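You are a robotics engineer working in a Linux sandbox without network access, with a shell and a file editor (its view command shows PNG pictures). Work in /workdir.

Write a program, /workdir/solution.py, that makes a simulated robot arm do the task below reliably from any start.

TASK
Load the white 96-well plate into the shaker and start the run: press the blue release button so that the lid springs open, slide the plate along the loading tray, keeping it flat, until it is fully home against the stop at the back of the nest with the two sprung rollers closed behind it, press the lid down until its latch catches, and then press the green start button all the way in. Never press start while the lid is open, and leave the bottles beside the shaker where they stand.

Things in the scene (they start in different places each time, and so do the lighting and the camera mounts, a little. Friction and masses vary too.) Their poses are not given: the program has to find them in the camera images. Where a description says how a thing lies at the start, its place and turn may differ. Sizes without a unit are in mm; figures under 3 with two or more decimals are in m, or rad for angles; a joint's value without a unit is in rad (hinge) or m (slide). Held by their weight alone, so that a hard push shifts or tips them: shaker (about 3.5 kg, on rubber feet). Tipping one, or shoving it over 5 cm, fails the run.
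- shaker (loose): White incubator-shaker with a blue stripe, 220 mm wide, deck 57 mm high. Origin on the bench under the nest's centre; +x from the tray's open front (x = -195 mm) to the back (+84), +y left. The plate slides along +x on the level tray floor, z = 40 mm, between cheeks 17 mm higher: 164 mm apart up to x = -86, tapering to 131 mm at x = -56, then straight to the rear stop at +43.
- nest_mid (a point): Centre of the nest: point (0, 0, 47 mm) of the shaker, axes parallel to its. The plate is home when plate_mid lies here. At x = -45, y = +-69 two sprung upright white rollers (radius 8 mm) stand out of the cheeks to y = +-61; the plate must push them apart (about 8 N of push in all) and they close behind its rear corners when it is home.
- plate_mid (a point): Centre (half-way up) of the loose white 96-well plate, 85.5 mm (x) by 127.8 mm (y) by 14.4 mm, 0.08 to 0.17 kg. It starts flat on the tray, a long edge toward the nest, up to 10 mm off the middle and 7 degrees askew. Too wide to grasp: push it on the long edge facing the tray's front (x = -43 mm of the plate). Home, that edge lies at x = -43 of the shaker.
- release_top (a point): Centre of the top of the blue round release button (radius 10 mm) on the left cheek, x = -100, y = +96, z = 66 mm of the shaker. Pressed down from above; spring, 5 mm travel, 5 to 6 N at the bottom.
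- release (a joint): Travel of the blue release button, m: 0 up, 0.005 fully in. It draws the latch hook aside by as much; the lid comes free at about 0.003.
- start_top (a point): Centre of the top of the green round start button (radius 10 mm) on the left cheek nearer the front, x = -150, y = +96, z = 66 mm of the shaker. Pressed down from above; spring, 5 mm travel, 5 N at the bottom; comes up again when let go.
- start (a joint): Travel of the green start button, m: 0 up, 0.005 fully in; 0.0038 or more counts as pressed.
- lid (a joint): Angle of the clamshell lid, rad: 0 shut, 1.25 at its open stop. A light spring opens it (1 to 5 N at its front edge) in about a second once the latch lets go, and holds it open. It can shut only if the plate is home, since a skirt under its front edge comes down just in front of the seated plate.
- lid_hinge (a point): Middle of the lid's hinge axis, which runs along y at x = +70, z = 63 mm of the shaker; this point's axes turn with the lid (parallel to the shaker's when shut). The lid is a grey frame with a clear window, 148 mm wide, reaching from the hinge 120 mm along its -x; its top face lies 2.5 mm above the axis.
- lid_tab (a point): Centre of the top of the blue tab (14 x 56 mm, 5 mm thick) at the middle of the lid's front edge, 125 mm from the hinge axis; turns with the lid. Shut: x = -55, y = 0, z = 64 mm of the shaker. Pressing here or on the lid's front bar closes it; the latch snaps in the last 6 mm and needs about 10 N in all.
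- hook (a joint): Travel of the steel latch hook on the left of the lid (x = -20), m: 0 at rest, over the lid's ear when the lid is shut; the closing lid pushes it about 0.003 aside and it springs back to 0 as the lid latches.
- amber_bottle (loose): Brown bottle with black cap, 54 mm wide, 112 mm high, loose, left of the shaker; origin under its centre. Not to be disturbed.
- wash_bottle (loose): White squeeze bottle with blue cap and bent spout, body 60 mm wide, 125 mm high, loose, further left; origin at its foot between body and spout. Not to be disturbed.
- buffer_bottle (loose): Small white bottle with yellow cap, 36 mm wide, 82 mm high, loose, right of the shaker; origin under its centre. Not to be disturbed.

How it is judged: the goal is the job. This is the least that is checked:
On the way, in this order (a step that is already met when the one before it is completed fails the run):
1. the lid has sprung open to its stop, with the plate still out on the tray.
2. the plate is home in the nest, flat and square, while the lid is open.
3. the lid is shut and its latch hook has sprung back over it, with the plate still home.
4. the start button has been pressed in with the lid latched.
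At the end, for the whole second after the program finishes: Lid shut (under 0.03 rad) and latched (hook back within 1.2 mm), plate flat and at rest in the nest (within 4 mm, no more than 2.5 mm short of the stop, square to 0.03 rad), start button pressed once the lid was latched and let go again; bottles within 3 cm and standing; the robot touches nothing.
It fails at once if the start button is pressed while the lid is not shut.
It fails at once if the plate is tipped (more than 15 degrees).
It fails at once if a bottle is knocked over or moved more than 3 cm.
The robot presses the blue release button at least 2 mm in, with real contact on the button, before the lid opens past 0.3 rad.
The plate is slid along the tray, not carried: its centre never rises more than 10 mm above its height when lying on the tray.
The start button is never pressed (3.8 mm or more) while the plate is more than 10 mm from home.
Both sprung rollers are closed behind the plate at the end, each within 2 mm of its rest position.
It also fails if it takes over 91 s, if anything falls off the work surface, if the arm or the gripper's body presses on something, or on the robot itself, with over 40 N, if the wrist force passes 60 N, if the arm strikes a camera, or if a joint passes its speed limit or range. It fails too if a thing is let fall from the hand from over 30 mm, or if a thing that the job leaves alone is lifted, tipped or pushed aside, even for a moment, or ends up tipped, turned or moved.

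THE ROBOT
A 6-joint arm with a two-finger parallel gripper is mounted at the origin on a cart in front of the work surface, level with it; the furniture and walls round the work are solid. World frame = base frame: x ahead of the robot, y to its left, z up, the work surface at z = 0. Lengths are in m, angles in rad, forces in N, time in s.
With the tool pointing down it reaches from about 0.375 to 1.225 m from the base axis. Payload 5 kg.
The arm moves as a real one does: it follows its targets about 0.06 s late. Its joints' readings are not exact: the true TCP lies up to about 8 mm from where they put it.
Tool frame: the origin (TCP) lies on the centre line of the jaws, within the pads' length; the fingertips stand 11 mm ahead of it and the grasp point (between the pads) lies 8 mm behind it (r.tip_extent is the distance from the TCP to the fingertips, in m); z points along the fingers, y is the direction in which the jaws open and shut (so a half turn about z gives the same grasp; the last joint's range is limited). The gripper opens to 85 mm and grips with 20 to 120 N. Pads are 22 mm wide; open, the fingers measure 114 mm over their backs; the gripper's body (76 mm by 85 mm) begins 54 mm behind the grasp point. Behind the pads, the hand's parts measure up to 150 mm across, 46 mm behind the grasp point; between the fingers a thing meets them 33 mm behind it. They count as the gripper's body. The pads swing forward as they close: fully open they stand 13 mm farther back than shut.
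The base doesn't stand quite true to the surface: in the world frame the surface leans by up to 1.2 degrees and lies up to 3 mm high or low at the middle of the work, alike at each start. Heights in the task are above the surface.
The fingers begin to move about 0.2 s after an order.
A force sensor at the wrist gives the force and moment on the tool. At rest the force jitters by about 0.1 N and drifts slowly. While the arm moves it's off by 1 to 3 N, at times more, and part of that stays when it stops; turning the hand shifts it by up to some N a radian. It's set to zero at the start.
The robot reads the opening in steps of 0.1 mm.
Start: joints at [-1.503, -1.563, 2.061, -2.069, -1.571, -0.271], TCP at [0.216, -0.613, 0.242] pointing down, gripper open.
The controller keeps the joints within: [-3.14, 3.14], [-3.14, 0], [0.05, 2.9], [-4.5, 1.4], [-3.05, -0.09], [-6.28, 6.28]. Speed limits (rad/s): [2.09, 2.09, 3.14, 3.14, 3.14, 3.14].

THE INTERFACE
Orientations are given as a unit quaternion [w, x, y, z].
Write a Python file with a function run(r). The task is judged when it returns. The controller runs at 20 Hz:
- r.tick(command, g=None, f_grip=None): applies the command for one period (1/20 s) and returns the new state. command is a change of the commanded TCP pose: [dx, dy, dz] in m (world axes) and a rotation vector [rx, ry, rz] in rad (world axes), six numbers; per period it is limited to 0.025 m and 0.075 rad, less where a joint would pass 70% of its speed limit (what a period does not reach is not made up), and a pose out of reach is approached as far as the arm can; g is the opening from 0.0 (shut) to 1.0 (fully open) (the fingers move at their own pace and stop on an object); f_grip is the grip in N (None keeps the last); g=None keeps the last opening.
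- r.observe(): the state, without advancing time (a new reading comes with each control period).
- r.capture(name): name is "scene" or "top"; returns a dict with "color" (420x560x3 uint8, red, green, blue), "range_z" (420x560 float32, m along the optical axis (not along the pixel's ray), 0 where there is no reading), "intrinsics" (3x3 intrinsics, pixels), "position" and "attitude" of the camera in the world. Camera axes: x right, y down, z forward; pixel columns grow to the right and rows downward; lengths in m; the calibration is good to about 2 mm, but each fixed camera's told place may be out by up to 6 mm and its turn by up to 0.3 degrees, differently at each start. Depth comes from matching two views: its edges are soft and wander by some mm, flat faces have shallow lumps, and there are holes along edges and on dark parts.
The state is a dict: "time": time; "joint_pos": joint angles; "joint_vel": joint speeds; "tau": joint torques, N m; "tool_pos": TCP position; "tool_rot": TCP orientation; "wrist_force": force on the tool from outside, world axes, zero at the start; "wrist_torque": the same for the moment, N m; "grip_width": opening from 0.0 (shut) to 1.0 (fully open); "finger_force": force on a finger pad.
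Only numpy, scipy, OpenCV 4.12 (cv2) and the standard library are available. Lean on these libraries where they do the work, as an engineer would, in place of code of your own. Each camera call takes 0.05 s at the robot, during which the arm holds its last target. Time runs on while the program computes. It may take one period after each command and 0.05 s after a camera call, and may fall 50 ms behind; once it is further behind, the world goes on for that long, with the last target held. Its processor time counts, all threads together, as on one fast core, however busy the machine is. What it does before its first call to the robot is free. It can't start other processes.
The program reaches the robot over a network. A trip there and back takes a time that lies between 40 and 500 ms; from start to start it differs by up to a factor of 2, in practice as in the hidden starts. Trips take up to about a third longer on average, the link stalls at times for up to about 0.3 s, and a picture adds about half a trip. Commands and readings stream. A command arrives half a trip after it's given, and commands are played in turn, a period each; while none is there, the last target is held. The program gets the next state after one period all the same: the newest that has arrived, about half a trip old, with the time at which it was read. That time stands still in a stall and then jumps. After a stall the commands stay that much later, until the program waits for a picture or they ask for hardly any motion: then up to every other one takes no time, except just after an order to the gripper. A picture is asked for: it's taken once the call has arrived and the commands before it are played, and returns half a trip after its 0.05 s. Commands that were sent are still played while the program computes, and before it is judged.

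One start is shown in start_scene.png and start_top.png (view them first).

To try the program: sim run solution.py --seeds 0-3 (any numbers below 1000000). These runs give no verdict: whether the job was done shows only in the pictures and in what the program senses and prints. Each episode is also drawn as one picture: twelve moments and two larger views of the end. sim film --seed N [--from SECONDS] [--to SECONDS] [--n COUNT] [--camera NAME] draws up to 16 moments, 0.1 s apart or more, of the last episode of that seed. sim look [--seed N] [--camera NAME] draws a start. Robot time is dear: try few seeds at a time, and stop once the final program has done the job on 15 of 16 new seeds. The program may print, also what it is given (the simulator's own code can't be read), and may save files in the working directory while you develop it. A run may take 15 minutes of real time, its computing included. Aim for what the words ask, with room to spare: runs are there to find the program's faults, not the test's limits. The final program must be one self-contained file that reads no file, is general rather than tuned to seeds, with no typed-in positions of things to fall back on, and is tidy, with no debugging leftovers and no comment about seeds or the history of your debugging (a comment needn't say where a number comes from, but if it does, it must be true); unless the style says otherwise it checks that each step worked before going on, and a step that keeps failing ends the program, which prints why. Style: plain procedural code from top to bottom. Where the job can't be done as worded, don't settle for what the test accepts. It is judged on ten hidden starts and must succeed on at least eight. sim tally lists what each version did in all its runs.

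View /workdir/start_scene.png

View /workdir/start_top.png

```bash
cd /workdir; ls -la; sim --help; sim run --help; sim film --help; sim look --help; nproc; python3 -c "import numpy, scipy, cv2; print(numpy.__version__, scipy.__version__, cv2.__version__)"; python3 -c "import matplotlib"
```

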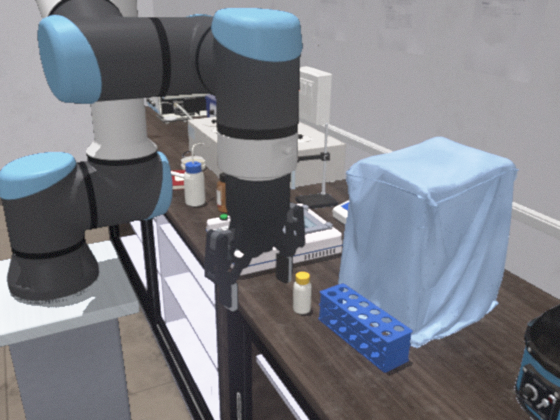

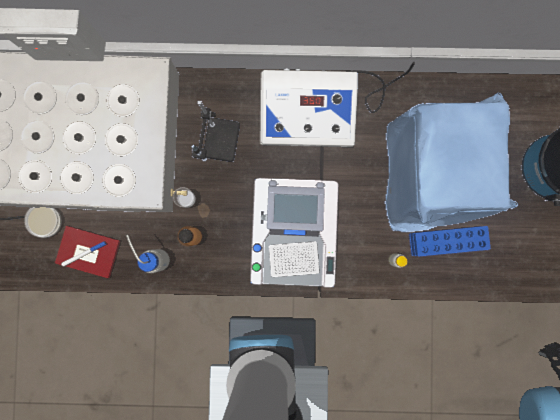

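```text
total 700
drwxr-xr-x  3 agent agent   4096 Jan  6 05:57 .
drwxr-xr-x 23 root  root    4096 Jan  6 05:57 ..
drwxr-xr-x  2 agent agent   4096 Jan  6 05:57 pics
-rw-r--r--  1 agent agent 381324 Jan  1  1970 start_scene.png
-rw-r--r--  1 agent agent 316841 Jan  1  1970 start_top.png
usage: sim [-h] {run,look,film,tally} ...

positional arguments:
  {run,look,film,tally}

options:
  -h, --help            show this help message and exit
usage: sim run [-h] [--seeds SEEDS] [--film] program

positional arguments:
  program

options:
  -h, --help     show this help message and exit
  --seeds SEEDS
  --film
usage: sim film [-h] [--seed SEED] [--from START] [--to STOP] [--n N]
                [--camera CAMERA]

options:
  -h, --help       show this help message and exit
  --seed SEED
  --from START
  --to STOP
  --n N
  --camera CAMERA
usage: sim look [-h] [--seed SEED] [--camera CAMERA]

options:
  -h, --help       show this help message and exit
  --seed SEED
  --camera CAMERA
4
2.3.5 1.16.1 4.12.0
Traceback (most recent call last):
  File "<string>", line 1, in <module>
    import matplotlib
ModuleNotFoundError: No module named 'matplotlib'
```

```bash
cd /workdir; mkdir -p data; cat > grab.py <<'E'
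import numpy as np, pickle, time
def run(r):
    s=r.observe(); print(s, r.tip_extent)
    out={'s':s,'top':[], 'scene':[]}
    for i in range(4):
        out['top'].append(r.capture('top')); print(r.observe()['time'])
    out['scene'].append(r.capture('scene'))
    for k in('top','scene'):
        c=out[k][0]; print(c['intrinsics'],c['position'],c['attitude'])
    pickle.dump(out,open('data/g_%d.pkl'%int(abs(out['top'][0]['position'][0])*1e6),'wb'))
E
sim run grab.py --seeds 0-3; ls data pics
```

```text
seed 0: ran (2.38 s)
  peaks (forces smoothed over 0.04 s; joint_speed as a share of its limit): {'wrist_N': 0.03, 'joint_speed': 0.0}
  printed:
    {'time': 0.0, 'joint_pos': array([-1.5030014 , -1.56330062,  2.06120265, -2.06879941, -1.57079904,
           -0.27100396]), 'joint_vel': array([ 0.00024707, -0.00023647, -0.00047551, -0.0006838 , -0.00052912,
            0.00010943]), 'tau': array([ 3.83304452e-01, -4.33899905e+01, -4.13061388e+01, -4.11293409e+00,
            5.55205203e-03,  4.12660661e-03]), 'tool_pos': array([ 0.2160267 , -0.61306992,  0.24234482]), 'tool_rot': array([ 4.00265458e-05,  8.16196819e-01, -5.77773962e-01,  3.08694220e-05]), 'wrist_force': array([0., 0., 0.]), 'wrist_torque': array([-3.72108151e-05, -5.23568056e-04,  3.16711762e-04]), 'finger_force': 0.0, 'grip_width': 1.0004683840749415} 0.011
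    0.1583
    0.3833
    0.6
    0.8
    [[509.33606088   0.         274.31706814]
     [  0.         509.33606088 218.54734622]
     [  0.           0.           1.        ]] [0.48773696 0.03063845 1.39350531] [-0.01625754  0.70786655 -0.70569315  0.02564796]
    [[524.15227751   0.         273.6821422 ]
     [  0.         524.15227751 212.59153144]
     [  0.           0.           1.        ]] [-0.01472247 -1.13306776  0.61091091] [-0.53695087  0.81044622 -0.20156745  0.11929479]
seed 1: ran (2.38 s)
  peaks (forces smoothed over 0.04 s; joint_speed as a share of its limit): {'wrist_N': 0.03, 'joint_speed': 0.0}
  printed:
    {'time': 0.0, 'joint_pos': array([-1.50299957, -1.56329894,  2.0612001 , -2.06880124, -1.57079852,
           -0.27099912]), 'joint_vel': array([-0.00026218,  0.00012252, -0.0003669 , -0.00040796,  0.00088797,
            0.00075198]), 'tau': array([ 3.85522811e-01, -4.34034049e+01, -4.13010758e+01, -4.11141489e+00,
            1.68563121e-02,  9.56097767e-03]), 'tool_pos': array([ 0.2160281 , -0.61307153,  0.24234558]), 'tool_rot': array([ 4.09094710e-05,  8.16195948e-01, -5.77775192e-01,  3.19230683e-05]), 'wrist_force': array([0., 0., 0.]), 'wrist_torque': array([0.00606845, 0.0040454 , 0.00228666]), 'finger_force': 0.0, 'grip_width': 1.0004683840749415} 0.011
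    0.1583
    0.3833
    0.6083
    0.825
    [[509.33606088   0.         274.31706814]
     [  0.         509.33606088 218.54734622]
     [  0.           0.           1.        ]] [0.48751901 0.01989532 1.38914863] [ 0.00601691 -0.70021462  0.7136608  -0.01874927]
    [[524.15227751   0.         273.6821422 ]
     [  0.         524.15227751 212.59153144]
     [  0.           0.           1.        ]] [ 0.00144524 -1.11465237  0.61338266] [-0.53349817  0.81288122 -0.19414068  0.13005083]
seed 2: ran (2.18 s)
  peaks (forces smoothed over 0.04 s; joint_speed as a share of its limit): {'wrist_N': 0.02, 'joint_speed': 0.0}
  printed:
    {'time': 0.0, 'joint_pos': array([-1.5029971 , -1.56329888,  2.06120128, -2.06879959, -1.57080052,
           -0.27099765]), 'joint_vel': array([-0.00035402, -0.00033726,  0.00073026, -0.00011161,  0.00053114,
           -0.00043207]), 'tau': array([ 3.83341202e-01, -4.34124222e+01, -4.13065386e+01, -4.11313802e+00,
            6.48028343e-03, -7.33413633e-03]), 'tool_pos': array([ 0.21602898, -0.61306993,  0.2423446 ]), 'tool_rot': array([ 4.04173205e-05,  8.16196236e-01, -5.77774785e-01,  3.02362071e-05]), 'wrist_force': array([0., 0., 0.]), 'wrist_torque': array([-9.31576154e-05,  8.81613420e-04,  6.64818907e-04]), 'finger_force': 0.0, 'grip_width': 1.0004683840749415} 0.011
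    0.2167
    0.35
    0.525
    0.6833
    [[509.33606088   0.         274.31706814]
     [  0.         509.33606088 218.54734622]
     [  0.           0.           1.        ]] [0.47375289 0.01271426 1.41808689] [ 0.01729762 -0.69641009  0.71706497 -0.0230566 ]
    [[524.15227751   0.         273.6821422 ]
     [  0.         524.15227751 212.59153144]
     [  0.           0.           1.        ]] [-0.01939874 -1.13326564  0.61949988] [-0.53102014  0.81548139 -0.18967546  0.13050259]
seed 3: ran (2.3 s)
  peaks (forces smoothed over 0.04 s; joint_speed as a share of its limit): {'wrist_N': 0.03, 'joint_speed': 0.0}
  printed:
    {'time': 0.0, 'joint_pos': array([-1.50299888, -1.56329921,  2.06119945, -2.06879979, -1.57079606,
           -0.27100008]), 'joint_vel': array([-4.75294489e-04,  3.60646684e-04,  3.42547657e-04,  3.49798681e-05,
           -6.05562735e-05, -2.59129749e-04]), 'tau': array([ 3.74779242e-01, -4.34275722e+01, -4.13088432e+01, -4.10166125e+00,
            1.13075928e-02, -1.43230549e-03]), 'tool_pos': array([ 0.2160292 , -0.61307128,  0.24234597]), 'tool_rot': array([ 3.99265213e-05,  8.16196426e-01, -5.77774516e-01,  3.27127393e-05]), 'wrist_force': array([0., 0., 0.]), 'wrist_torque': array([-0.00477735,  0.00074827,  0.0036419 ]), 'finger_force': 0.0, 'grip_width': 1.0004683840749415} 0.011
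    0.15
    0.3667
    0.5583
    0.7583
    [[509.33606088   0.         274.31706814]
     [  0.         509.33606088 218.54734622]
     [  0.           0.           1.        ]] [0.48900987 0.01222788 1.4130293 ] [ 0.01187567 -0.70256482  0.71128423 -0.01834076]
    [[524.15227751   0.         273.6821422 ]
     [  0.         524.15227751 212.59153144]
     [  0.           0.           1.        ]] [-0.00985129 -1.12153958  0.6236374 ] [-0.53239946  0.81717989 -0.17587981  0.13354452]
4 run
data:
g_473752.pkl
g_487519.pkl
g_487736.pkl
g_489009.pkl

pics:
```

```bash
cd /workdir; ls -la . pics; cat > v.py <<'E'
import numpy as np, pickle, glob, cv2
from scipy.spatial.transform import Rotation as Ro
def cloud(c,z=None):
    K=c['intrinsics']; z=c['range_z'] if z is None else z
    v,u=np.indices(z.shape)
    R=Ro.from_quat(c['attitude'],scalar_first=True).as_matrix()
    return np.stack([(u-K[0,2])/K[0,0]*z,(v-K[1,2])/K[1,1]*z,z],-1)@R.T+c['position']
if __name__=='__main__':
  rows=[];r2=[]
  for f in sorted(glob.glob('data/g_*.pkl')):
    d=pickle.load(open(f,'rb')); c=d['top'][0]
    P=cloud(c)
    sl=np.s_[160:310,220:350]
    a=cv2.resize(c['color'][sl][...,::-1],None,fx=4,fy=4,interpolation=cv2.INTER_CUBIC)
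    h=cv2.applyColorMap(np.clip((P[...,2][sl]+.01)/.09*255,0,255).astype(np.uint8),cv2.COLORMAP_TURBO); h[c['range_z'][sl]==0]=0
    rows.append(a); r2.append(cv2.resize(h,None,fx=4,fy=4,interpolation=cv2.INTER_NEAREST))
    dz=d['top'][1]['range_z']-c['range_z']; print(np.median(abs(dz)), np.std(d['top'][1]['color'].astype(float)-c['color']))
  cv2.imwrite('pics/a.png',np.vstack([np.hstack(rows),np.hstack(r2)]))
E
python3 v.py
```

View /workdir/pics/a.png

```text
.:
total 708
drwxr-xr-x  4 agent agent   4096 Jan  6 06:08 .
drwxr-xr-x 23 root  root    4096 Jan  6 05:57 ..
drwxr-xr-x  2 agent agent   4096 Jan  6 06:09 data
-rw-r--r--  1 agent agent    455 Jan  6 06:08 grab.py
drwxr-xr-x  2 agent agent   4096 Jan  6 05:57 pics
-rw-r--r--  1 agent agent 381324 Jan  1  1970 start_scene.png
-rw-r--r--  1 agent agent 316841 Jan  1  1970 start_top.png

pics:
total 8
drwxr-xr-x 2 agent agent 4096 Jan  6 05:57 .
drwxr-xr-x 4 agent agent 4096 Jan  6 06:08 ..
0.0036352873 1.4590591048738268
0.0035688877 1.4833423527408012
0.0035000443 1.4401787314651215
0.0036209226 1.4593486644741187
```

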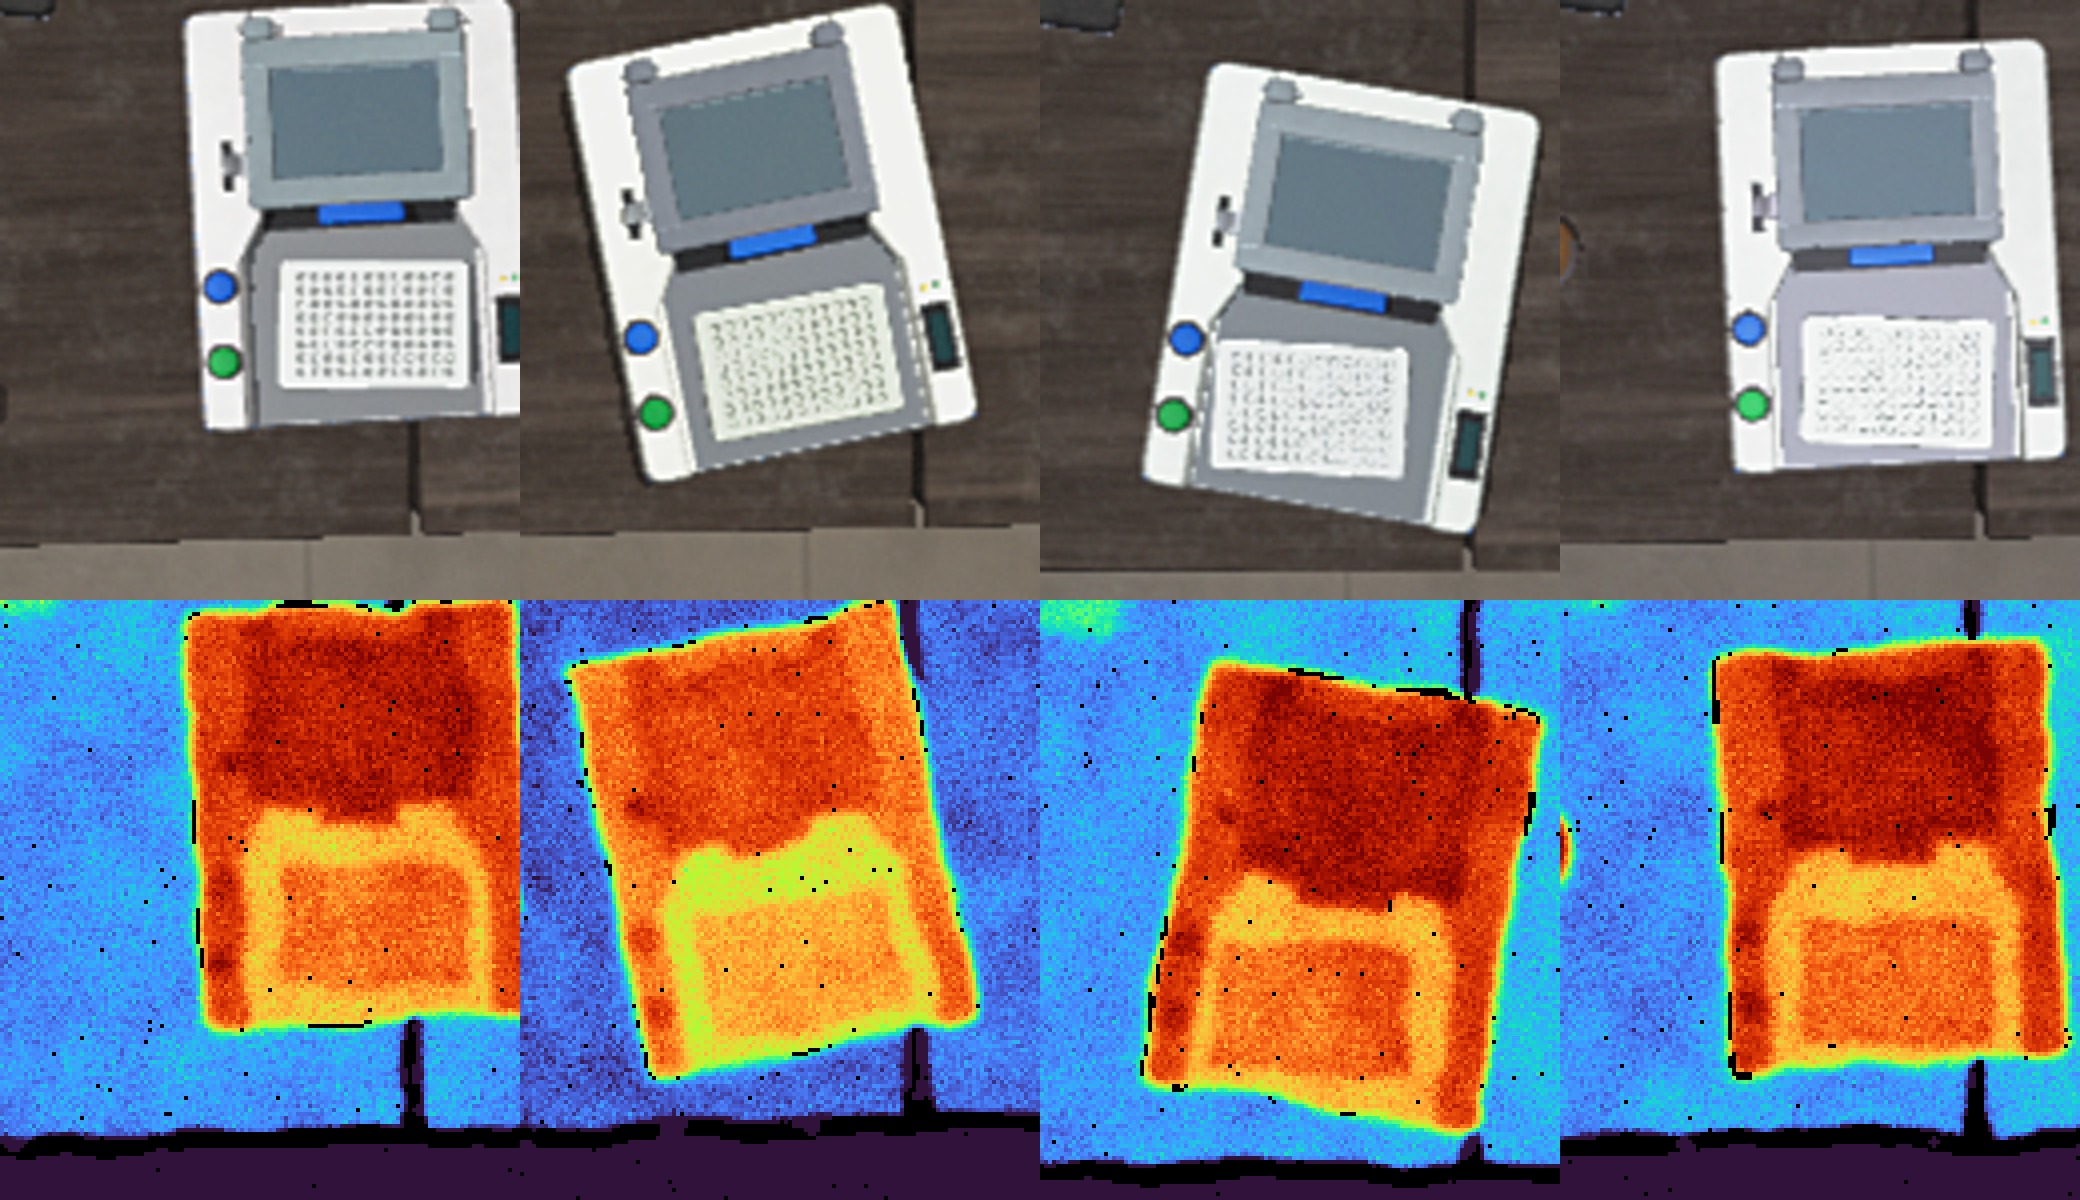

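```bash
cd /workdir; cat > v2.py <<'E'
from v import *
ims=[]
for f in sorted(glob.glob('data/g_*.pkl')):
    d=pickle.load(open(f,'rb')); c=d['top'][0]
    Z=np.stack([k['range_z'] for k in d['top']]); z=np.where((Z>0).all(0),Z.mean(0),0)
    P=cloud(c,z); m=(z>0)&(abs(P[...,2])<.03)
    for t in(.012,.006,.005,.005):
        A=np.c_[P[m][:,:2],np.ones(m.sum())]; co=np.linalg.lstsq(A,P[m][:,2],rcond=None)[0]
        H=P[...,2]-P[...,:2]@co[:2]-co[2]; m=(z>0)&(abs(H)<t)
    print(f,np.degrees(co[:2]),co@[.5,0,1],H[m].std())
    hsv=cv2.cvtColor(c['color'],cv2.COLOR_RGB2HSV)
    for nm,lo,hi in(('g',50,85),('b',98,125)):
        k=cv2.inRange(hsv,(lo,110,80),(hi,255,255)); n,L,st,ce=cv2.connectedComponentsWithStats(k)
        for i in range(1,n):
            if st[i,4]>12: print('  ',nm,st[i,4],np.median(P[L==i],0).round(3),np.median(H[L==i]).round(4),np.median(hsv[L==i],0))
    h=cv2.applyColorMap(np.clip(H/.4*255,0,255).astype(np.uint8),cv2.COLORMAP_TURBO)
    ims.append(np.vstack([c['color'][...,::-1],h]))
cv2.imwrite('pics/a.png',np.hstack(ims))
E
python3 v2.py
```

View /workdir/pics/a.png

```text
data/g_473752.pkl [ 0.23230566 -0.54864738] 0.008240924569357197 0.0020464116284517205
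   g 42 [ 0.467 -0.     0.073] 0.0647 [ 69.5 191.  174. ]
   b 610 [ 0.857 -0.171  0.073] 0.0613 [109. 200. 188.]
   b 306 [0.799 0.009 0.054] 0.0442 [109. 201. 189.]
   b 706 [ 0.696 -0.681  0.067] 0.0517 [101. 143. 101.]
   b 115 [ 0.563 -0.094  0.071] 0.0615 [109. 203. 218.]
   b 1842 [ 0.498 -0.441  0.069] 0.0559 [109. 176. 189.]
   b 46 [0.517 0.001 0.073] 0.0642 [109.  200.  220.5]
   b 55 [0.472 0.465 0.029] 0.025 [109. 178. 174.]
   b 270 [0.407 0.326 0.128] 0.1237 [109. 181. 201.]
   b 292 [0.266 0.02  0.252] 0.2454 [102. 111. 193.]
   b 142 [0.474 0.013 1.418] 1.4101 [102. 112. 127.]
   b 450 [ 0.224 -0.448  0.559] 0.548 [102. 111. 185.]
data/g_487519.pkl [ 0.03885246 -0.46820127] 0.000758196774618192 0.0019995191935378775
   g 45 [0.42  0.053 0.064] 0.064 [ 69. 208. 170.]
   b 613 [ 0.849 -0.165  0.063] 0.0608 [109. 196. 177.]
   b 319 [0.789 0.015 0.046] 0.0452 [109. 196. 178.]
   b 278 [ 0.713 -0.673  0.052] 0.0452 [100. 135.  81.]
   b 134 [ 0.636 -0.702  0.06 ] 0.0531 [100. 137.  81.]
   b 1850 [ 0.491 -0.446  0.062] 0.0575 [109. 172. 185.]
   b 121 [ 0.53  -0.024  0.064] 0.0629 [108. 204. 224.]
   b 47 [0.469 0.06  0.065] 0.0645 [108. 210. 223.]
   b 58 [0.463 0.473 0.021] 0.0247 [109. 178. 165.]
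   b 278 [0.439 0.365 0.121] 0.123 [109. 178. 183.]
data/g_487736.pkl [ 0.01772656 -0.6897493 ] 0.009394758474966174 0.0019973762638662643
   g 43 [0.451 0.068 0.074] 0.065 [ 70. 190. 174.]
   b 631 [ 0.854 -0.171  0.075] 0.063 [109. 197. 186.]
   b 330 [0.793 0.006 0.053] 0.0434 [109.  198.  187.5]
   b 772 [ 0.694 -0.682  0.068] 0.0499 [101. 143. 104.]
   b 285 [0.513 0.333 0.131] 0.1254 [109. 180. 196.]
   b 1905 [ 0.496 -0.445  0.071] 0.0562 [110. 175. 184.]
   b 114 [ 0.526 -0.04   0.074] 0.0637 [108. 207. 216.]
   b 50 [0.5   0.06  0.073] 0.0646 [109.  206.5 217.5]
   b 59 [0.473 0.464 0.028] 0.0243 [109. 176. 166.]
   b 415 [0.265 0.031 0.25 ] 0.2413 [102. 112. 184.]
   b 73 [ 0.245 -0.44   0.537] 0.5221 [102. 111. 115.]
   b 53 [ 0.236 -0.444  0.551] 0.5367 [102. 112. 147.]
   b 45 [ 0.213 -0.44   0.508] 0.4933 [102. 111. 119.]
data/g_489009.pkl [ 0.00909668 -0.90840973] 0.008724233251348515 0.0020452444856720064
   g 43 [0.435 0.02  0.075] 0.0664 [ 70. 178. 204.]
   b 606 [ 0.853 -0.176  0.072] 0.0603 [109. 201. 200.]
   b 310 [0.792 0.003 0.053] 0.044 [109. 200. 200.]
   b 677 [ 0.693 -0.686  0.071] 0.0513 [102. 141.  86.]
   b 1844 [ 0.494 -0.446  0.073] 0.057 [110. 175. 191.]
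   b 104 [ 0.533 -0.076  0.069] 0.0591 [108. 174. 229.]
   b 46 [0.485 0.02  0.073] 0.0643 [109.  174.  231.5]
   b 57 [0.466 0.46  0.023] 0.0219 [110. 179. 165.]
   b 280 [0.434 0.337 0.127] 0.1237 [110. 183. 198.]
   b 150 [0.258 0.055 0.247] 0.2387 [103.  113.5 155. ]
   b 524 [ 0.23  -0.451  0.564] 0.5483 [103. 113. 147.]
   b 13 [0.489 0.012 1.413] 1.4045 [103. 112.  92.]
```

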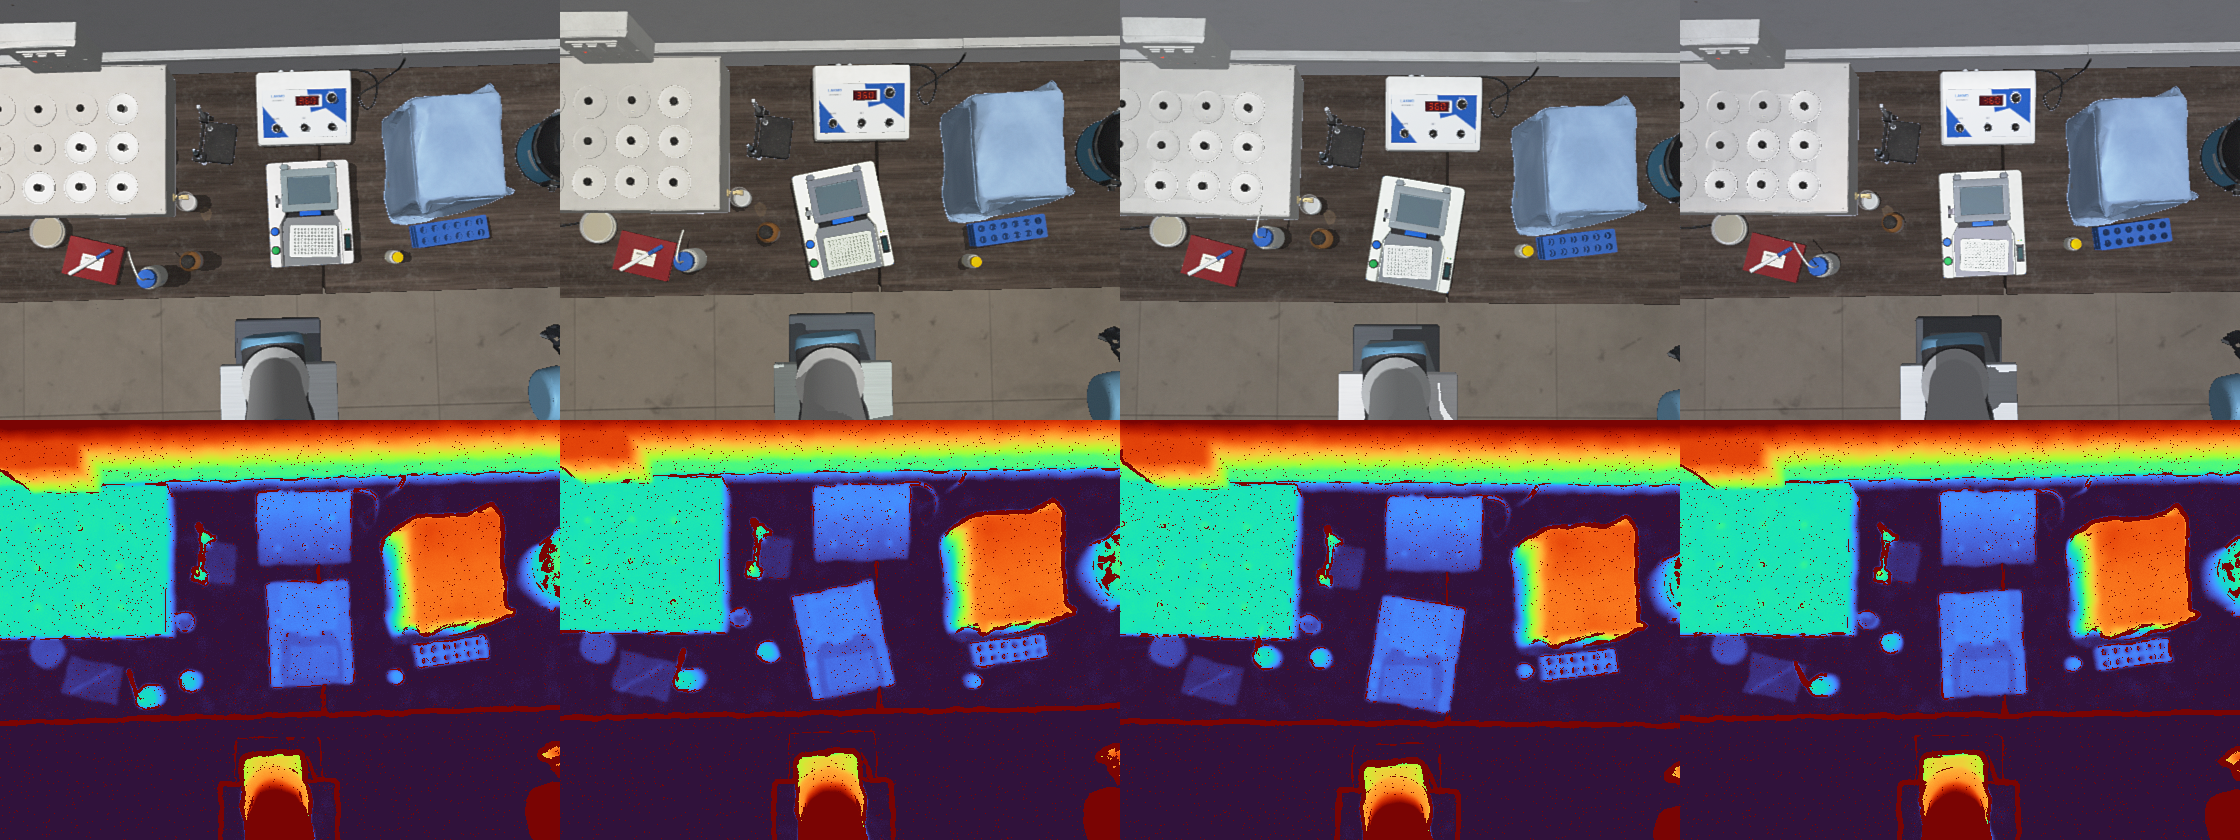

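```bash
cd /workdir; cat > base.py <<'E'
import itertools
import cv2
import numpy as np
from scipy.spatial.transform import Rotation

RELEASE_TOP = np.array([-0.100, 0.096, 0.066])
START_TOP = np.array([-0.150, 0.096, 0.066])
TAB_TOP = np.array([-0.055, 0.0, 0.064])
BLUE, GREEN = (98, 125), (50, 88)
PERIOD=0.05
TOOL_DOWN = Rotation.from_rotvec([np.pi, 0, 0])

def rotation(quat):
    return Rotation.from_quat(quat, scalar_first=True)

def pixel_rays(shot, pixels):
    homogeneous = np.c_[pixels, np.ones(len(pixels))]
    return rotation(shot["attitude"]).apply(homogeneous @ np.linalg.inv(shot["intrinsics"]).T)

def fit_bench(shot):
    rows, cols = np.nonzero(shot["range_z"][::3, ::3])
    rows, cols = 3 * rows, 3 * cols
    points = shot["position"] + pixel_rays(shot, np.c_[cols, rows]) * shot["range_z"][rows, cols, None]
    normal, level = np.array([0.0, 0.0, 1.0]), 0.0
    for band in (0.03, 0.015, 0.008, 0.008):
        near = points[np.abs(points @ normal - level) < band]
        normal = np.linalg.eigh(np.cov(near.T))[1][:, 0]
        normal *= np.sign(normal[2])
        level = near.mean(axis=0) @ normal
    return normal, level

def colour_marks(shot, hues, normal, level):
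    hsv = cv2.cvtColor(shot["color"], cv2.COLOR_RGB2HSV)
    mask = cv2.inRange(hsv, (hues[0], 100, 80), (hues[1], 255, 255))
    _, _, stats, centres = cv2.connectedComponentsWithStats(mask)
    area = stats[:, cv2.CC_STAT_AREA]
    rays = pixel_rays(shot, centres[(area > 20) & (area < 220)])
    return shot["position"] + rays * ((level - normal @ shot["position"]) / (rays @ normal))[:, None]

def find_shaker(shot):
    normal, level = fit_bench(shot)
    model = np.array([START_TOP, RELEASE_TOP, TAB_TOP])
    marks = [colour_marks(shot, hues, normal, level + point[2]) for hues, point in zip((GREEN, BLUE, BLUE), model)]
    best, best_misfit = None, 0.005
    for seen in map(np.array, itertools.product(*marks)):
        rot, misfit = Rotation.align_vectors(seen - seen.mean(axis=0), model - model.mean(axis=0))
        if misfit < best_misfit and rot.apply([0, 0, 1])[2] > 0.99:
            best = {"rot": rot, "pos": seen.mean(axis=0) - rot.apply(model.mean(axis=0))}
            best_misfit = misfit
    print(best_misfit, best['pos'], best['rot'].as_euler('xyz',degrees=True))
    return best
E
cat base.py > exp1.py; cat >> exp1.py <<'E'
import pickle
LOG=[]
def step(arm,pos,rot=None,g=None):
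    rot=arm['rot'] if rot is None else rot
    s=arm['r'].tick(np.r_[pos-arm['pos'],(rot*arm['rot'].inv()).as_rotvec()],g)
    arm['pos'],arm['rot']=pos,rot
    LOG.append(np.r_[s['time'],pos,s['tool_pos'],s['wrist_force'],s['wrist_torque'],s['grip_width']])
    return s
def move(arm,pos,rot=None,speed=.25):
    rot=arm['rot'] if rot is None else rot
    p0,r0=arm['pos'],arm['rot']; w=(rot*r0.inv()).as_rotvec(); d=np.linalg.norm(pos-p0)
    T=max(1.5*d/speed,np.sqrt(6*d/1.0),1.5*np.linalg.norm(w)/1.0,.05)
    for u in np.linspace(0,1,int(np.ceil(T/PERIOD))+1)[1:]:
        u=u*u*(3-2*u); step(arm,p0+u*(pos-p0),Rotation.from_rotvec(u*w)*r0)
def hold(arm,n,g=None):
    return [step(arm,arm['pos'],g=g) for _ in range(n)][-1]
def run(r):
    s=r.observe(); arm=dict(r=r,pos=s['tool_pos'],rot=rotation(s['tool_rot']))
    sh=find_shaker(r.capture('top'))
    W=lambda x,y,z: sh['pos']+sh['rot'].apply([x,y,z+.011])
    L=lambda p: sh['rot'].inv().apply(p-sh['pos'])-[0,0,.011]
    def feel(d,dist,v=.006,lim=4):
        d=sh['rot'].apply(d); z=hold(arm,8)['wrist_force']; i0=len(LOG)
        for i in range(int(dist/v/PERIOD)):
            s=step(arm,arm['pos']+d*v*PERIOD)
            if -(s['wrist_force']-z)@d>lim: break
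        c=L(s['tool_pos']); s=hold(arm,10); print('touch',i0,len(LOG),c*1e3,L(s['tool_pos'])*1e3,L(arm['pos'])*1e3,s['wrist_force']-z)
        move(arm,arm['pos']-d*.006); return c
    hold(arm,1,0.)
    move(arm,W(-.075,-.095,.16),sh['rot']*TOOL_DOWN,.35)
    move(arm,W(-.075,-.095,.075)); s=hold(arm,10); print(s['tool_pos']-arm['pos'])
    c=feel([0,0,-1],.04); sh['pos']=sh['pos']+sh['rot'].apply([0,0,c[2]-.057])
    move(arm,W(.025,-.102,.075)); move(arm,W(.025,-.102,.060)); feel([0,1,0],.04)
    move(arm,W(.025,-.102,.08));move(arm,W(.025,.102,.08)); move(arm,W(.025,.102,.060)); feel([0,-1,0],.04)
    move(arm,W(.025,.102,.085));move(arm,W(-.095,0,.085)); move(arm,W(-.095,0,.0595)); feel([1,0,0],.04)
    move(arm,W(-.095,0,.08)); move(arm,W(-.042,0,.075)); feel([0,0,-1],.03)
    hold(arm,20,.7); feel([0,0,-1],.03)
    move(arm,W(-.042,0,.12))
    pickle.dump((np.array(LOG),sh['pos'],sh['rot'].as_matrix(),r.capture('scene'),r.capture('top')),open('data/e1.pkl','wb'))
E
python3 -c "
from base import *
import glob,pickle,time
for f in sorted(glob.glob('data/g_*')):
  for c in pickle.load(open(f,'rb'))['top'][:2]:
    t=time.time();find_shaker(c);print(time.time()-t)
"; sim run exp1.py --seeds 0
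```

```text
0.0007823423699867958 [ 0.61885053 -0.09366711  0.00978333] [-0.55590237 -0.21649961  0.97609048]
0.02056264877319336
0.0007839000868595853 [ 0.61887971 -0.09365764  0.00982946] [-0.5482473  -0.24325662  0.97596749]
0.015277624130249023
0.0003175587301198734 [ 0.58403409 -0.01688615  0.00117093] [-0.46496052 -0.01239846 10.03501093]
0.01686263084411621
0.000316156431707338 [ 0.58402691 -0.0168851   0.00113826] [-4.62982883e-01 -6.30439432e-03  1.00350375e+01]
0.017931222915649414
0.0013271189603482388 [ 0.58195338 -0.05148082  0.01028527] [-0.65082155 -0.15661233 -9.50224935]
0.011554956436157227
0.0014824378962024487 [ 0.58218527 -0.05119797  0.01010669] [-0.64999209 -0.18286184 -9.38911792]
0.011550188064575195
0.0004554843374073487 [ 0.58825781 -0.07353768  0.00996949] [-0.89755152 -0.00471802  1.6740695 ]
0.016669034957885742
0.0004634712425424848 [ 0.58828265 -0.07353086  0.01010664] [-0.89417422 -0.02691326  1.67416641]
0.016057729721069336
seed 0: ran (39.06 s)
  peaks (forces smoothed over 0.04 s; joint_speed as a share of its limit): {'wrist_N': 50.23, 'joint_speed': 0.3}
  printed:
    0.0013271189603482388 [ 0.58195338 -0.05148082  0.01028527] [-0.65082155 -0.15661233 -9.50224935]
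    [ 8.08986482e-07 -1.79582848e-07 -7.08713331e-06]
    touch 82 187 [-74.95056623 -95.03645356  47.68051204] [-74.74709232 -95.18098087  47.27146434] [-75.  -95.   46.5] [-21.57207915  10.61010135  42.75239768]
    touch 221 321 [ 25.00841441 -76.28745249  60.02888731] [ 25.02380935 -75.84372542  60.08483359] [ 25. -75.  60.] [ -3.89675249 -13.13719747  -1.72968809]
    touch 374 454 [24.96744921 82.87386521 59.99266899] [24.96937407 81.97013499 60.00317644] [25. 81. 60.] [ 5.18212355 16.00278375 -1.09087646]
    touch 503 565 [-8.16108718e+01  3.16674959e-02  5.93572483e+01] [-81.08069326   0.18294732  58.46798487] [-7.9400000e+01  2.5409644e-14  5.9500000e+01] [-16.0376373   -0.15429714   1.77522659]
    touch 597 647 [-4.19927535e+01 -8.66698104e-03  6.49868320e+01] [-4.18996302e+01 -3.60683323e-02  6.33524702e+01] [-4.20000000e+01 -6.78816785e-14  6.30000000e+01] [-10.30205507   3.09443188  18.13882037]
    touch 679 725 [-4.19721653e+01 -3.07898879e-02  6.00941457e+01] [-41.87032993  -0.07446267  58.54741931] [-4.2000000e+01 -1.2431032e-13  5.8200000e+01] [-8.69189535  2.834709   16.21850576]
seed 0 drawn, picture: /workdir/pics/film_5_0.png
1 run
```

```bash
cd /workdir; python3 -c "
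import pickle,numpy as np
np.set_printoptions(precision=2,suppress=True,linewidth=200)
L,p,R,a,b=pickle.load(open('data/e1.pkl','rb'))
T=np.c_[np.arange(len(L)),L[:,0],((L[:,1:4]-p)@R-[0,0,.011])*1e3,((L[:,4:7]-p)@R-[0,0,.011])*1e3,L[:,7:10]@R]
for s in (T[0:170:6],T[170:195],T[222:306:10],T[305:322],T[436:450],T[548:566],T[628:646],T[708:722]): print(s);print()
"
```

View /workdir/pics/film_5_0.png

```text
[[   0.      0.2  -267.56 -616.9   224.12 -267.56 -616.9   224.12   -0.22   -0.08   -0.23]
 [   6.      0.5  -259.29 -594.47  221.76 -266.23 -613.33  223.76   -0.31   -0.7     0.06]
 [  12.      0.8  -237.47 -535.35  215.56 -252.29 -575.61  219.78   -0.93   -0.36   -0.31]
 [  18.      1.11 -206.63 -451.77  206.78 -227.23 -507.94  212.75   -0.6    -0.54    0.08]
 [  24.      1.41 -171.28 -355.95  196.72 -194.33 -418.77  203.35   -1.09    0.56   -0.54]
 [  30.      1.69 -135.93 -260.13  186.66 -160.47 -326.99  193.71   -1.05   -0.65   -0.6 ]
 [  36.      2.02 -105.09 -176.55  177.88 -123.37 -226.34  183.14   -1.25   -0.59    0.15]
 [  42.      2.32  -83.27 -117.43  171.67  -95.52 -150.65  175.17   -2.      0.43    1.01]
 [  48.      2.6   -75.    -95.    169.32  -78.99 -105.69  170.43   -1.75   -0.81   -0.14]
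 [  54.      2.9   -75.    -95.    139.4   -74.74  -95.02  165.23   -1.36   -1.23    1.24]
 [  60.      3.2   -75.    -95.     93.16  -74.9   -95.04  123.14   -2.03   -1.41   -0.09]
 [  66.      3.52  -75.    -95.     84.32  -75.28  -94.9    85.07   -1.83   -0.7    -1.06]
 [  72.      3.8   -75.    -95.     84.32  -75.    -95.     84.3    -1.84   -0.9    -0.16]
 [  78.      4.11  -75.    -95.     84.32  -75.    -95.     84.32   -1.85   -0.8    -0.1 ]
 [  84.      4.41  -75.    -95.     83.42  -75.    -95.     84.32   -1.66   -0.79    0.03]
 [  90.      4.71  -75.    -95.     81.62  -75.    -95.     82.79   -1.9    -1.05    0.11]
 [  96.      5.02  -75.    -95.     79.82  -75.    -95.     80.94   -1.86   -1.07    0.02]
 [ 102.      5.32  -75.    -95.     78.02  -75.    -95.     79.13   -1.85   -1.07   -0.1 ]
 [ 108.      5.6   -75.    -95.     76.22  -75.    -95.     77.44   -1.91   -1.22   -0.06]
 [ 114.      5.91  -75.    -95.     74.42  -75.    -95.     75.59   -1.75   -0.85   -0.03]
 [ 120.      6.22  -75.    -95.     72.62  -75.    -95.     73.73   -1.82   -1.15    0.04]
 [ 126.      6.52  -75.    -95.     70.82  -75.    -95.     71.94   -1.9    -1.1    -0.05]
 [ 132.      6.81  -75.    -95.     69.02  -75.    -95.     70.19   -1.67   -1.12   -0.05]
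 [ 138.      7.12  -75.    -95.     67.22  -75.    -95.     68.34   -1.84   -0.89    0.1 ]
 [ 144.      7.41  -75.    -95.     65.42  -75.    -95.     66.58   -1.99   -0.99    0.15]
 [ 150.      7.72  -75.    -95.     63.62  -75.    -95.     64.74   -1.56   -0.69   -0.02]
 [ 156.      8.02  -75.    -95.     61.82  -75.    -95.     62.93   -1.74   -1.1     0.15]
 [ 162.      8.3   -75.    -95.     60.02  -75.    -95.     61.24   -1.55   -0.91   -0.04]
 [ 168.      8.62  -75.    -95.     58.22  -75.    -95.     59.33   -1.84   -1.32    0.04]]

[[170.     8.72 -75.   -95.    57.62 -75.   -95.    58.74  -1.73  -1.01   0.22]
 [171.     8.77 -75.   -95.    57.32 -75.   -95.    58.44  -1.58  -0.9   -0.11]
 [172.     8.8  -75.   -95.    57.02 -75.   -95.    58.23  -1.64  -0.95   0.03]
 [173.     8.86 -75.   -95.    56.72 -75.   -95.    57.88  -1.82  -0.98  -0.25]
 [174.     8.92 -75.   -95.    56.42 -75.   -95.    57.53  -1.93  -1.     0.1 ]
 [175.     8.96 -75.   -95.    56.12 -75.   -95.    57.29  -1.65  -1.04   0.09]
 [176.     9.02 -75.   -95.    55.82 -74.95 -95.04  57.    -7.2    0.5   11.6 ]
 [177.     9.07 -75.   -95.    55.82 -74.89 -95.09  56.86 -13.31   2.16  22.6 ]
 [178.     9.12 -75.   -95.    55.82 -74.83 -95.13  56.73 -18.82   3.69  32.8 ]
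 [179.     9.17 -75.   -95.    55.82 -74.77 -95.17  56.61 -24.13   5.41  42.9 ]
 [180.     9.21 -75.   -95.    55.82 -74.74 -95.19  56.56 -26.02   5.78  45.38]
 [181.     9.25 -75.   -95.    55.82 -74.74 -95.19  56.57 -25.6    5.82  44.51]
 [182.     9.3  -75.   -95.    55.82 -74.74 -95.19  56.58 -25.05   5.55  43.5 ]
 [183.     9.35 -75.   -95.    55.82 -74.75 -95.18  56.59 -24.78   5.48  43.02]
 [184.     9.42 -75.   -95.    55.82 -74.75 -95.18  56.59 -24.78   5.54  42.78]
 [185.     9.45 -75.   -95.    55.82 -74.75 -95.18  56.59 -24.77   5.53  42.77]
 [186.     9.45 -75.   -95.    55.82 -74.75 -95.18  56.59 -24.77   5.53  42.77]
 [187.     9.57 -75.   -95.    56.76 -74.75 -95.18  56.59 -24.76   5.54  43.04]
 [188.     9.62 -75.   -95.    58.82 -74.75 -95.18  56.59 -24.79   5.49  42.87]
 [189.     9.67 -75.   -95.    60.88 -74.79 -95.16  56.67 -21.3    4.43  34.96]
 [190.     9.72 -75.   -95.    61.82 -74.96 -95.03  57.14  -3.    -0.48  -0.06]
 [191.     9.77 -73.88 -95.08  61.97 -75.06 -94.95  58.49  -2.1   -0.8   -0.22]
 [192.     9.82 -70.7  -95.3   62.39 -75.02 -94.96  60.31  -1.56  -0.84   0.24]
 [193.     9.86 -65.77 -95.65  63.04 -74.91 -94.98  61.41  -2.51  -1.08   0.61]
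 [194.     9.92 -59.38 -96.09  63.88 -74.19 -95.03  61.98  -2.72  -1.03   0.1 ]]

[[ 222.     11.31   25.   -101.4    60.     25.   -102.     59.99   -1.88   -0.96   -0.24]
 [ 232.     11.81   25.    -98.4    60.     25.    -99.52   60.     -1.8    -0.99   -0.01]
 [ 242.     12.32   25.    -95.4    60.     25.    -96.46   60.     -1.74   -0.89   -0.22]
 [ 252.     12.82   25.    -92.4    60.     25.    -93.47   60.     -1.77   -0.98   -0.23]
 [ 262.     13.32   25.    -89.4    60.     25.    -90.46   60.     -1.55   -1.28   -0.05]
 [ 272.     13.82   25.    -86.4    60.     25.    -87.51   60.     -1.65   -1.12   -0.02]
 [ 282.     14.3    25.    -83.4    60.     25.    -84.61   60.     -1.76   -0.81    0.08]
 [ 292.     14.81   25.    -80.4    60.     25.    -81.57   60.     -1.6    -0.81    0.04]
 [ 302.     15.32   25.    -77.4    60.     25.    -78.52   60.     -1.73   -1.17   -0.03]]

[[305.    15.44  25.   -76.5   60.    25.   -77.77  60.    -1.88  -1.07   0.06]
 [306.    15.51  25.   -76.2   60.    25.   -77.37  60.    -1.85  -1.17  -0.09]
 [307.    15.57  25.   -75.9   60.    24.99 -77.02  60.    -1.67  -1.05  -0.06]
 [308.    15.62  25.   -75.6   60.    25.   -76.71  60.    -1.48  -1.12   0.16]
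 [309.    15.66  25.   -75.3   60.    25.   -76.48  60.    -1.63  -2.7   -0.49]
 [310.    15.72  25.   -75.    60.    25.01 -76.29  60.03  -2.15  -5.92  -0.63]
 [311.    15.76  25.   -75.    60.    25.01 -76.17  60.04  -2.23  -8.16  -0.98]
 [312.    15.81  25.   -75.    60.    25.02 -76.03  60.06  -2.85 -11.14  -1.51]
 [313.    15.87  25.   -75.    60.    25.02 -75.87  60.08  -3.34 -13.82  -2.07]
 [314.    15.9   25.   -75.    60.    25.02 -75.83  60.09  -3.28 -14.88  -2.36]
 [315.    15.97  25.   -75.    60.    25.03 -75.83  60.09  -3.35 -14.69  -2.34]
 [316.    16.02  25.   -75.    60.    25.03 -75.84  60.09  -3.42 -14.57  -2.24]
 [317.    16.04  25.   -75.    60.    25.03 -75.84  60.09  -3.41 -14.75  -2.21]
 [318.    16.11  25.   -75.    60.    25.03 -75.85  60.09  -3.45 -14.6   -2.44]
 [319.    16.17  25.   -75.    60.    25.03 -75.85  60.09  -3.34 -14.48  -2.1 ]
 [320.    16.22  25.   -75.    60.    25.02 -75.84  60.08  -3.48 -14.46  -2.06]
 [321.    16.26  25.   -75.94  60.    25.03 -75.85  60.09  -3.34 -14.31  -2.23]]

[[436.    22.02  25.    83.1   60.    24.99  84.22  60.    -1.69  -0.75  -0.03]
 [437.    22.07  25.    82.8   60.    24.99  83.92  60.    -1.53  -0.79   0.32]
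 [438.    22.12  25.    82.5   60.    24.99  83.62  60.    -1.61  -0.93   0.03]
 [439.    22.15  25.    82.2   60.    24.99  83.42  60.    -2.02  -0.7   -0.16]
 [440.    22.15  25.    81.9   60.    24.99  83.42  60.    -2.02  -0.7   -0.16]
 [441.    22.15  25.    81.6   60.    24.99  83.42  60.    -2.02  -0.7   -0.16]
 [442.    22.15  25.    81.3   60.    24.99  83.42  60.    -2.02  -0.7   -0.16]
 [443.    22.34  25.    81.    60.    24.97  82.87  59.99  -1.05   6.22  -0.11]
 [444.    22.41  25.    81.    60.    24.97  82.88  59.99  -1.03   5.96  -0.09]
 [445.    22.47  25.    81.    60.    24.96  82.82  60.    -1.27   7.09  -0.39]
 [446.    22.5   25.    81.    60.    24.96  82.73  59.99  -0.94   8.96  -0.23]
 [447.    22.57  25.    81.    60.    24.95  82.53  59.99  -0.58  12.6   -0.09]
 [448.    22.62  25.    81.    60.    24.94  82.39  59.99  -0.46  15.51  -0.16]
 [449.    22.66  25.    81.    60.    24.93  82.28  59.98  -0.26  17.89  -0.28]]

[[548.    27.6  -81.2   -0.    59.5  -83.22   0.    59.5   -1.83  -0.94   0.09]
 [549.    27.67 -80.9   -0.    59.5  -82.82   0.    59.5   -2.07  -0.9   -0.06]
 [550.    27.72 -80.6   -0.    59.5  -82.52   0.    59.5   -1.84  -0.77  -0.21]
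 [551.    27.77 -80.3    0.    59.5  -82.23   0.    59.5   -1.77  -0.67   0.11]
 [552.    27.82 -80.     0.    59.5  -81.92   0.    59.5   -1.75  -0.84   0.08]
 [553.    27.87 -79.7    0.    59.5  -81.69   0.01  59.46  -4.58  -1.29   0.4 ]
 [554.    27.91 -79.4    0.    59.5  -81.61   0.03  59.36  -6.04  -1.54   0.76]
 [555.    27.97 -79.4    0.    59.5  -81.5    0.06  59.22  -8.73  -2.     0.86]
 [556.    28.01 -79.4    0.    59.5  -81.43   0.08  59.11 -10.15  -2.42   1.01]
 [557.    28.06 -79.4    0.    59.5  -81.34   0.1   58.98 -11.79  -2.54   1.2 ]
 [558.    28.12 -79.4    0.    59.5  -81.24   0.13  58.83 -14.44  -3.02   1.09]
 [559.    28.17 -79.4    0.    59.5  -81.15   0.15  58.69 -15.98  -3.19   1.13]
 [560.    28.19 -79.4    0.    59.5  -81.1    0.16  58.63 -17.3   -3.74   1.14]
 [561.    28.25 -79.4    0.    59.5  -81.07   0.18  58.5  -17.65  -3.98   0.7 ]
 [562.    28.32 -79.4    0.    59.5  -81.08   0.18  58.47 -17.77  -3.79   0.92]
 [563.    28.37 -79.4    0.    59.5  -81.08   0.18  58.47 -17.75  -4.     1.08]
 [564.    28.4  -79.4    0.    59.5  -81.08   0.18  58.47 -17.57  -3.94   1.02]
 [565.    28.42 -80.34   0.    59.5  -81.08   0.18  58.47 -17.79  -3.77   1.28]]

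[[628.    31.62 -42.    -0.    65.4  -42.01  -0.    67.31  -1.83  -1.06   0.18]
 [629.    31.67 -42.    -0.    65.1  -42.01   0.    67.01  -1.84  -0.88   0.08]
 [630.    31.71 -42.    -0.    64.8  -42.01   0.    66.76  -1.97  -0.87  -0.03]
 [631.    31.76 -42.    -0.    64.5  -42.     0.    66.47  -2.46  -0.68   1.39]
 [632.    31.82 -42.    -0.    64.2  -42.    -0.    66.13  -2.28  -0.75   1.51]
 [633.    31.82 -42.    -0.    63.9  -42.    -0.    66.13  -2.28  -0.75   1.51]
 [634.    31.82 -42.    -0.    63.6  -42.    -0.    66.13  -2.28  -0.75   1.51]
 [635.    31.82 -42.    -0.    63.3  -42.    -0.    66.13  -2.28  -0.75   1.51]
 [636.    32.02 -42.    -0.    63.   -41.99  -0.01  64.99  -5.36  -0.58   6.58]
 [637.    32.07 -42.    -0.    63.   -41.98  -0.01  64.72  -6.35  -0.36   8.3 ]
 [638.    32.12 -42.    -0.    63.   -41.96  -0.02  64.47  -7.64  -0.18  10.29]
 [639.    32.17 -42.    -0.    63.   -41.95  -0.02  64.2   -8.6   -0.1   12.33]
 [640.    32.2  -42.    -0.    63.   -41.94  -0.02  64.03  -9.16  -0.16  13.36]
 [641.    32.26 -42.    -0.    63.   -41.92  -0.03  63.73 -10.4    0.06  15.45]
 [642.    32.3  -42.    -0.    63.   -41.91  -0.03  63.51 -10.98  -0.01  17.09]
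 [643.    32.36 -42.    -0.    63.   -41.9   -0.04  63.35 -11.58   0.18  18.05]
 [644.    32.41 -42.    -0.    63.   -41.9   -0.04  63.34 -12.09   0.37  18.32]
 [645.    32.46 -42.    -0.    63.   -41.9   -0.04  63.34 -12.01   0.22  18.15]]

[[708.    35.62 -42.    -0.    60.   -42.01   0.    61.76  -1.92  -0.97   0.17]
 [709.    35.66 -42.    -0.    59.7  -42.    -0.    61.52  -2.13  -0.79   1.3 ]
 [710.    35.72 -42.    -0.    59.4  -42.    -0.    61.18  -2.61  -0.86   1.2 ]
 [711.    35.77 -42.    -0.    59.1  -42.    -0.    60.88  -2.57  -1.     1.3 ]
 [712.    35.82 -42.    -0.    58.8  -42.01  -0.01  60.58  -3.21  -0.83   2.36]
 [713.    35.85 -42.    -0.    58.5  -42.    -0.02  60.4   -3.74  -0.77   3.62]
 [714.    35.91 -42.    -0.    58.2  -41.97  -0.03  60.09  -4.82  -0.83   5.6 ]
 [715.    35.96 -42.    -0.    58.2  -41.95  -0.04  59.83  -5.74  -0.42   7.54]
 [716.    36.01 -42.    -0.    58.2  -41.93  -0.06  59.57  -6.69  -0.28   9.39]
 [717.    36.06 -42.    -0.    58.2  -41.91  -0.06  59.31  -7.66  -0.12  11.26]
 [718.    36.12 -42.    -0.    58.2  -41.89  -0.07  59.01  -8.99  -0.1   13.52]
 [719.    36.17 -42.    -0.    58.2  -41.88  -0.07  58.75  -9.86   0.05  15.44]
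 [720.    36.22 -42.    -0.    58.2  -41.88  -0.07  58.57 -10.54   0.08  16.56]
 [721.    36.27 -42.    -0.    58.2  -41.87  -0.08  58.53 -10.75   0.16  16.8 ]]
```

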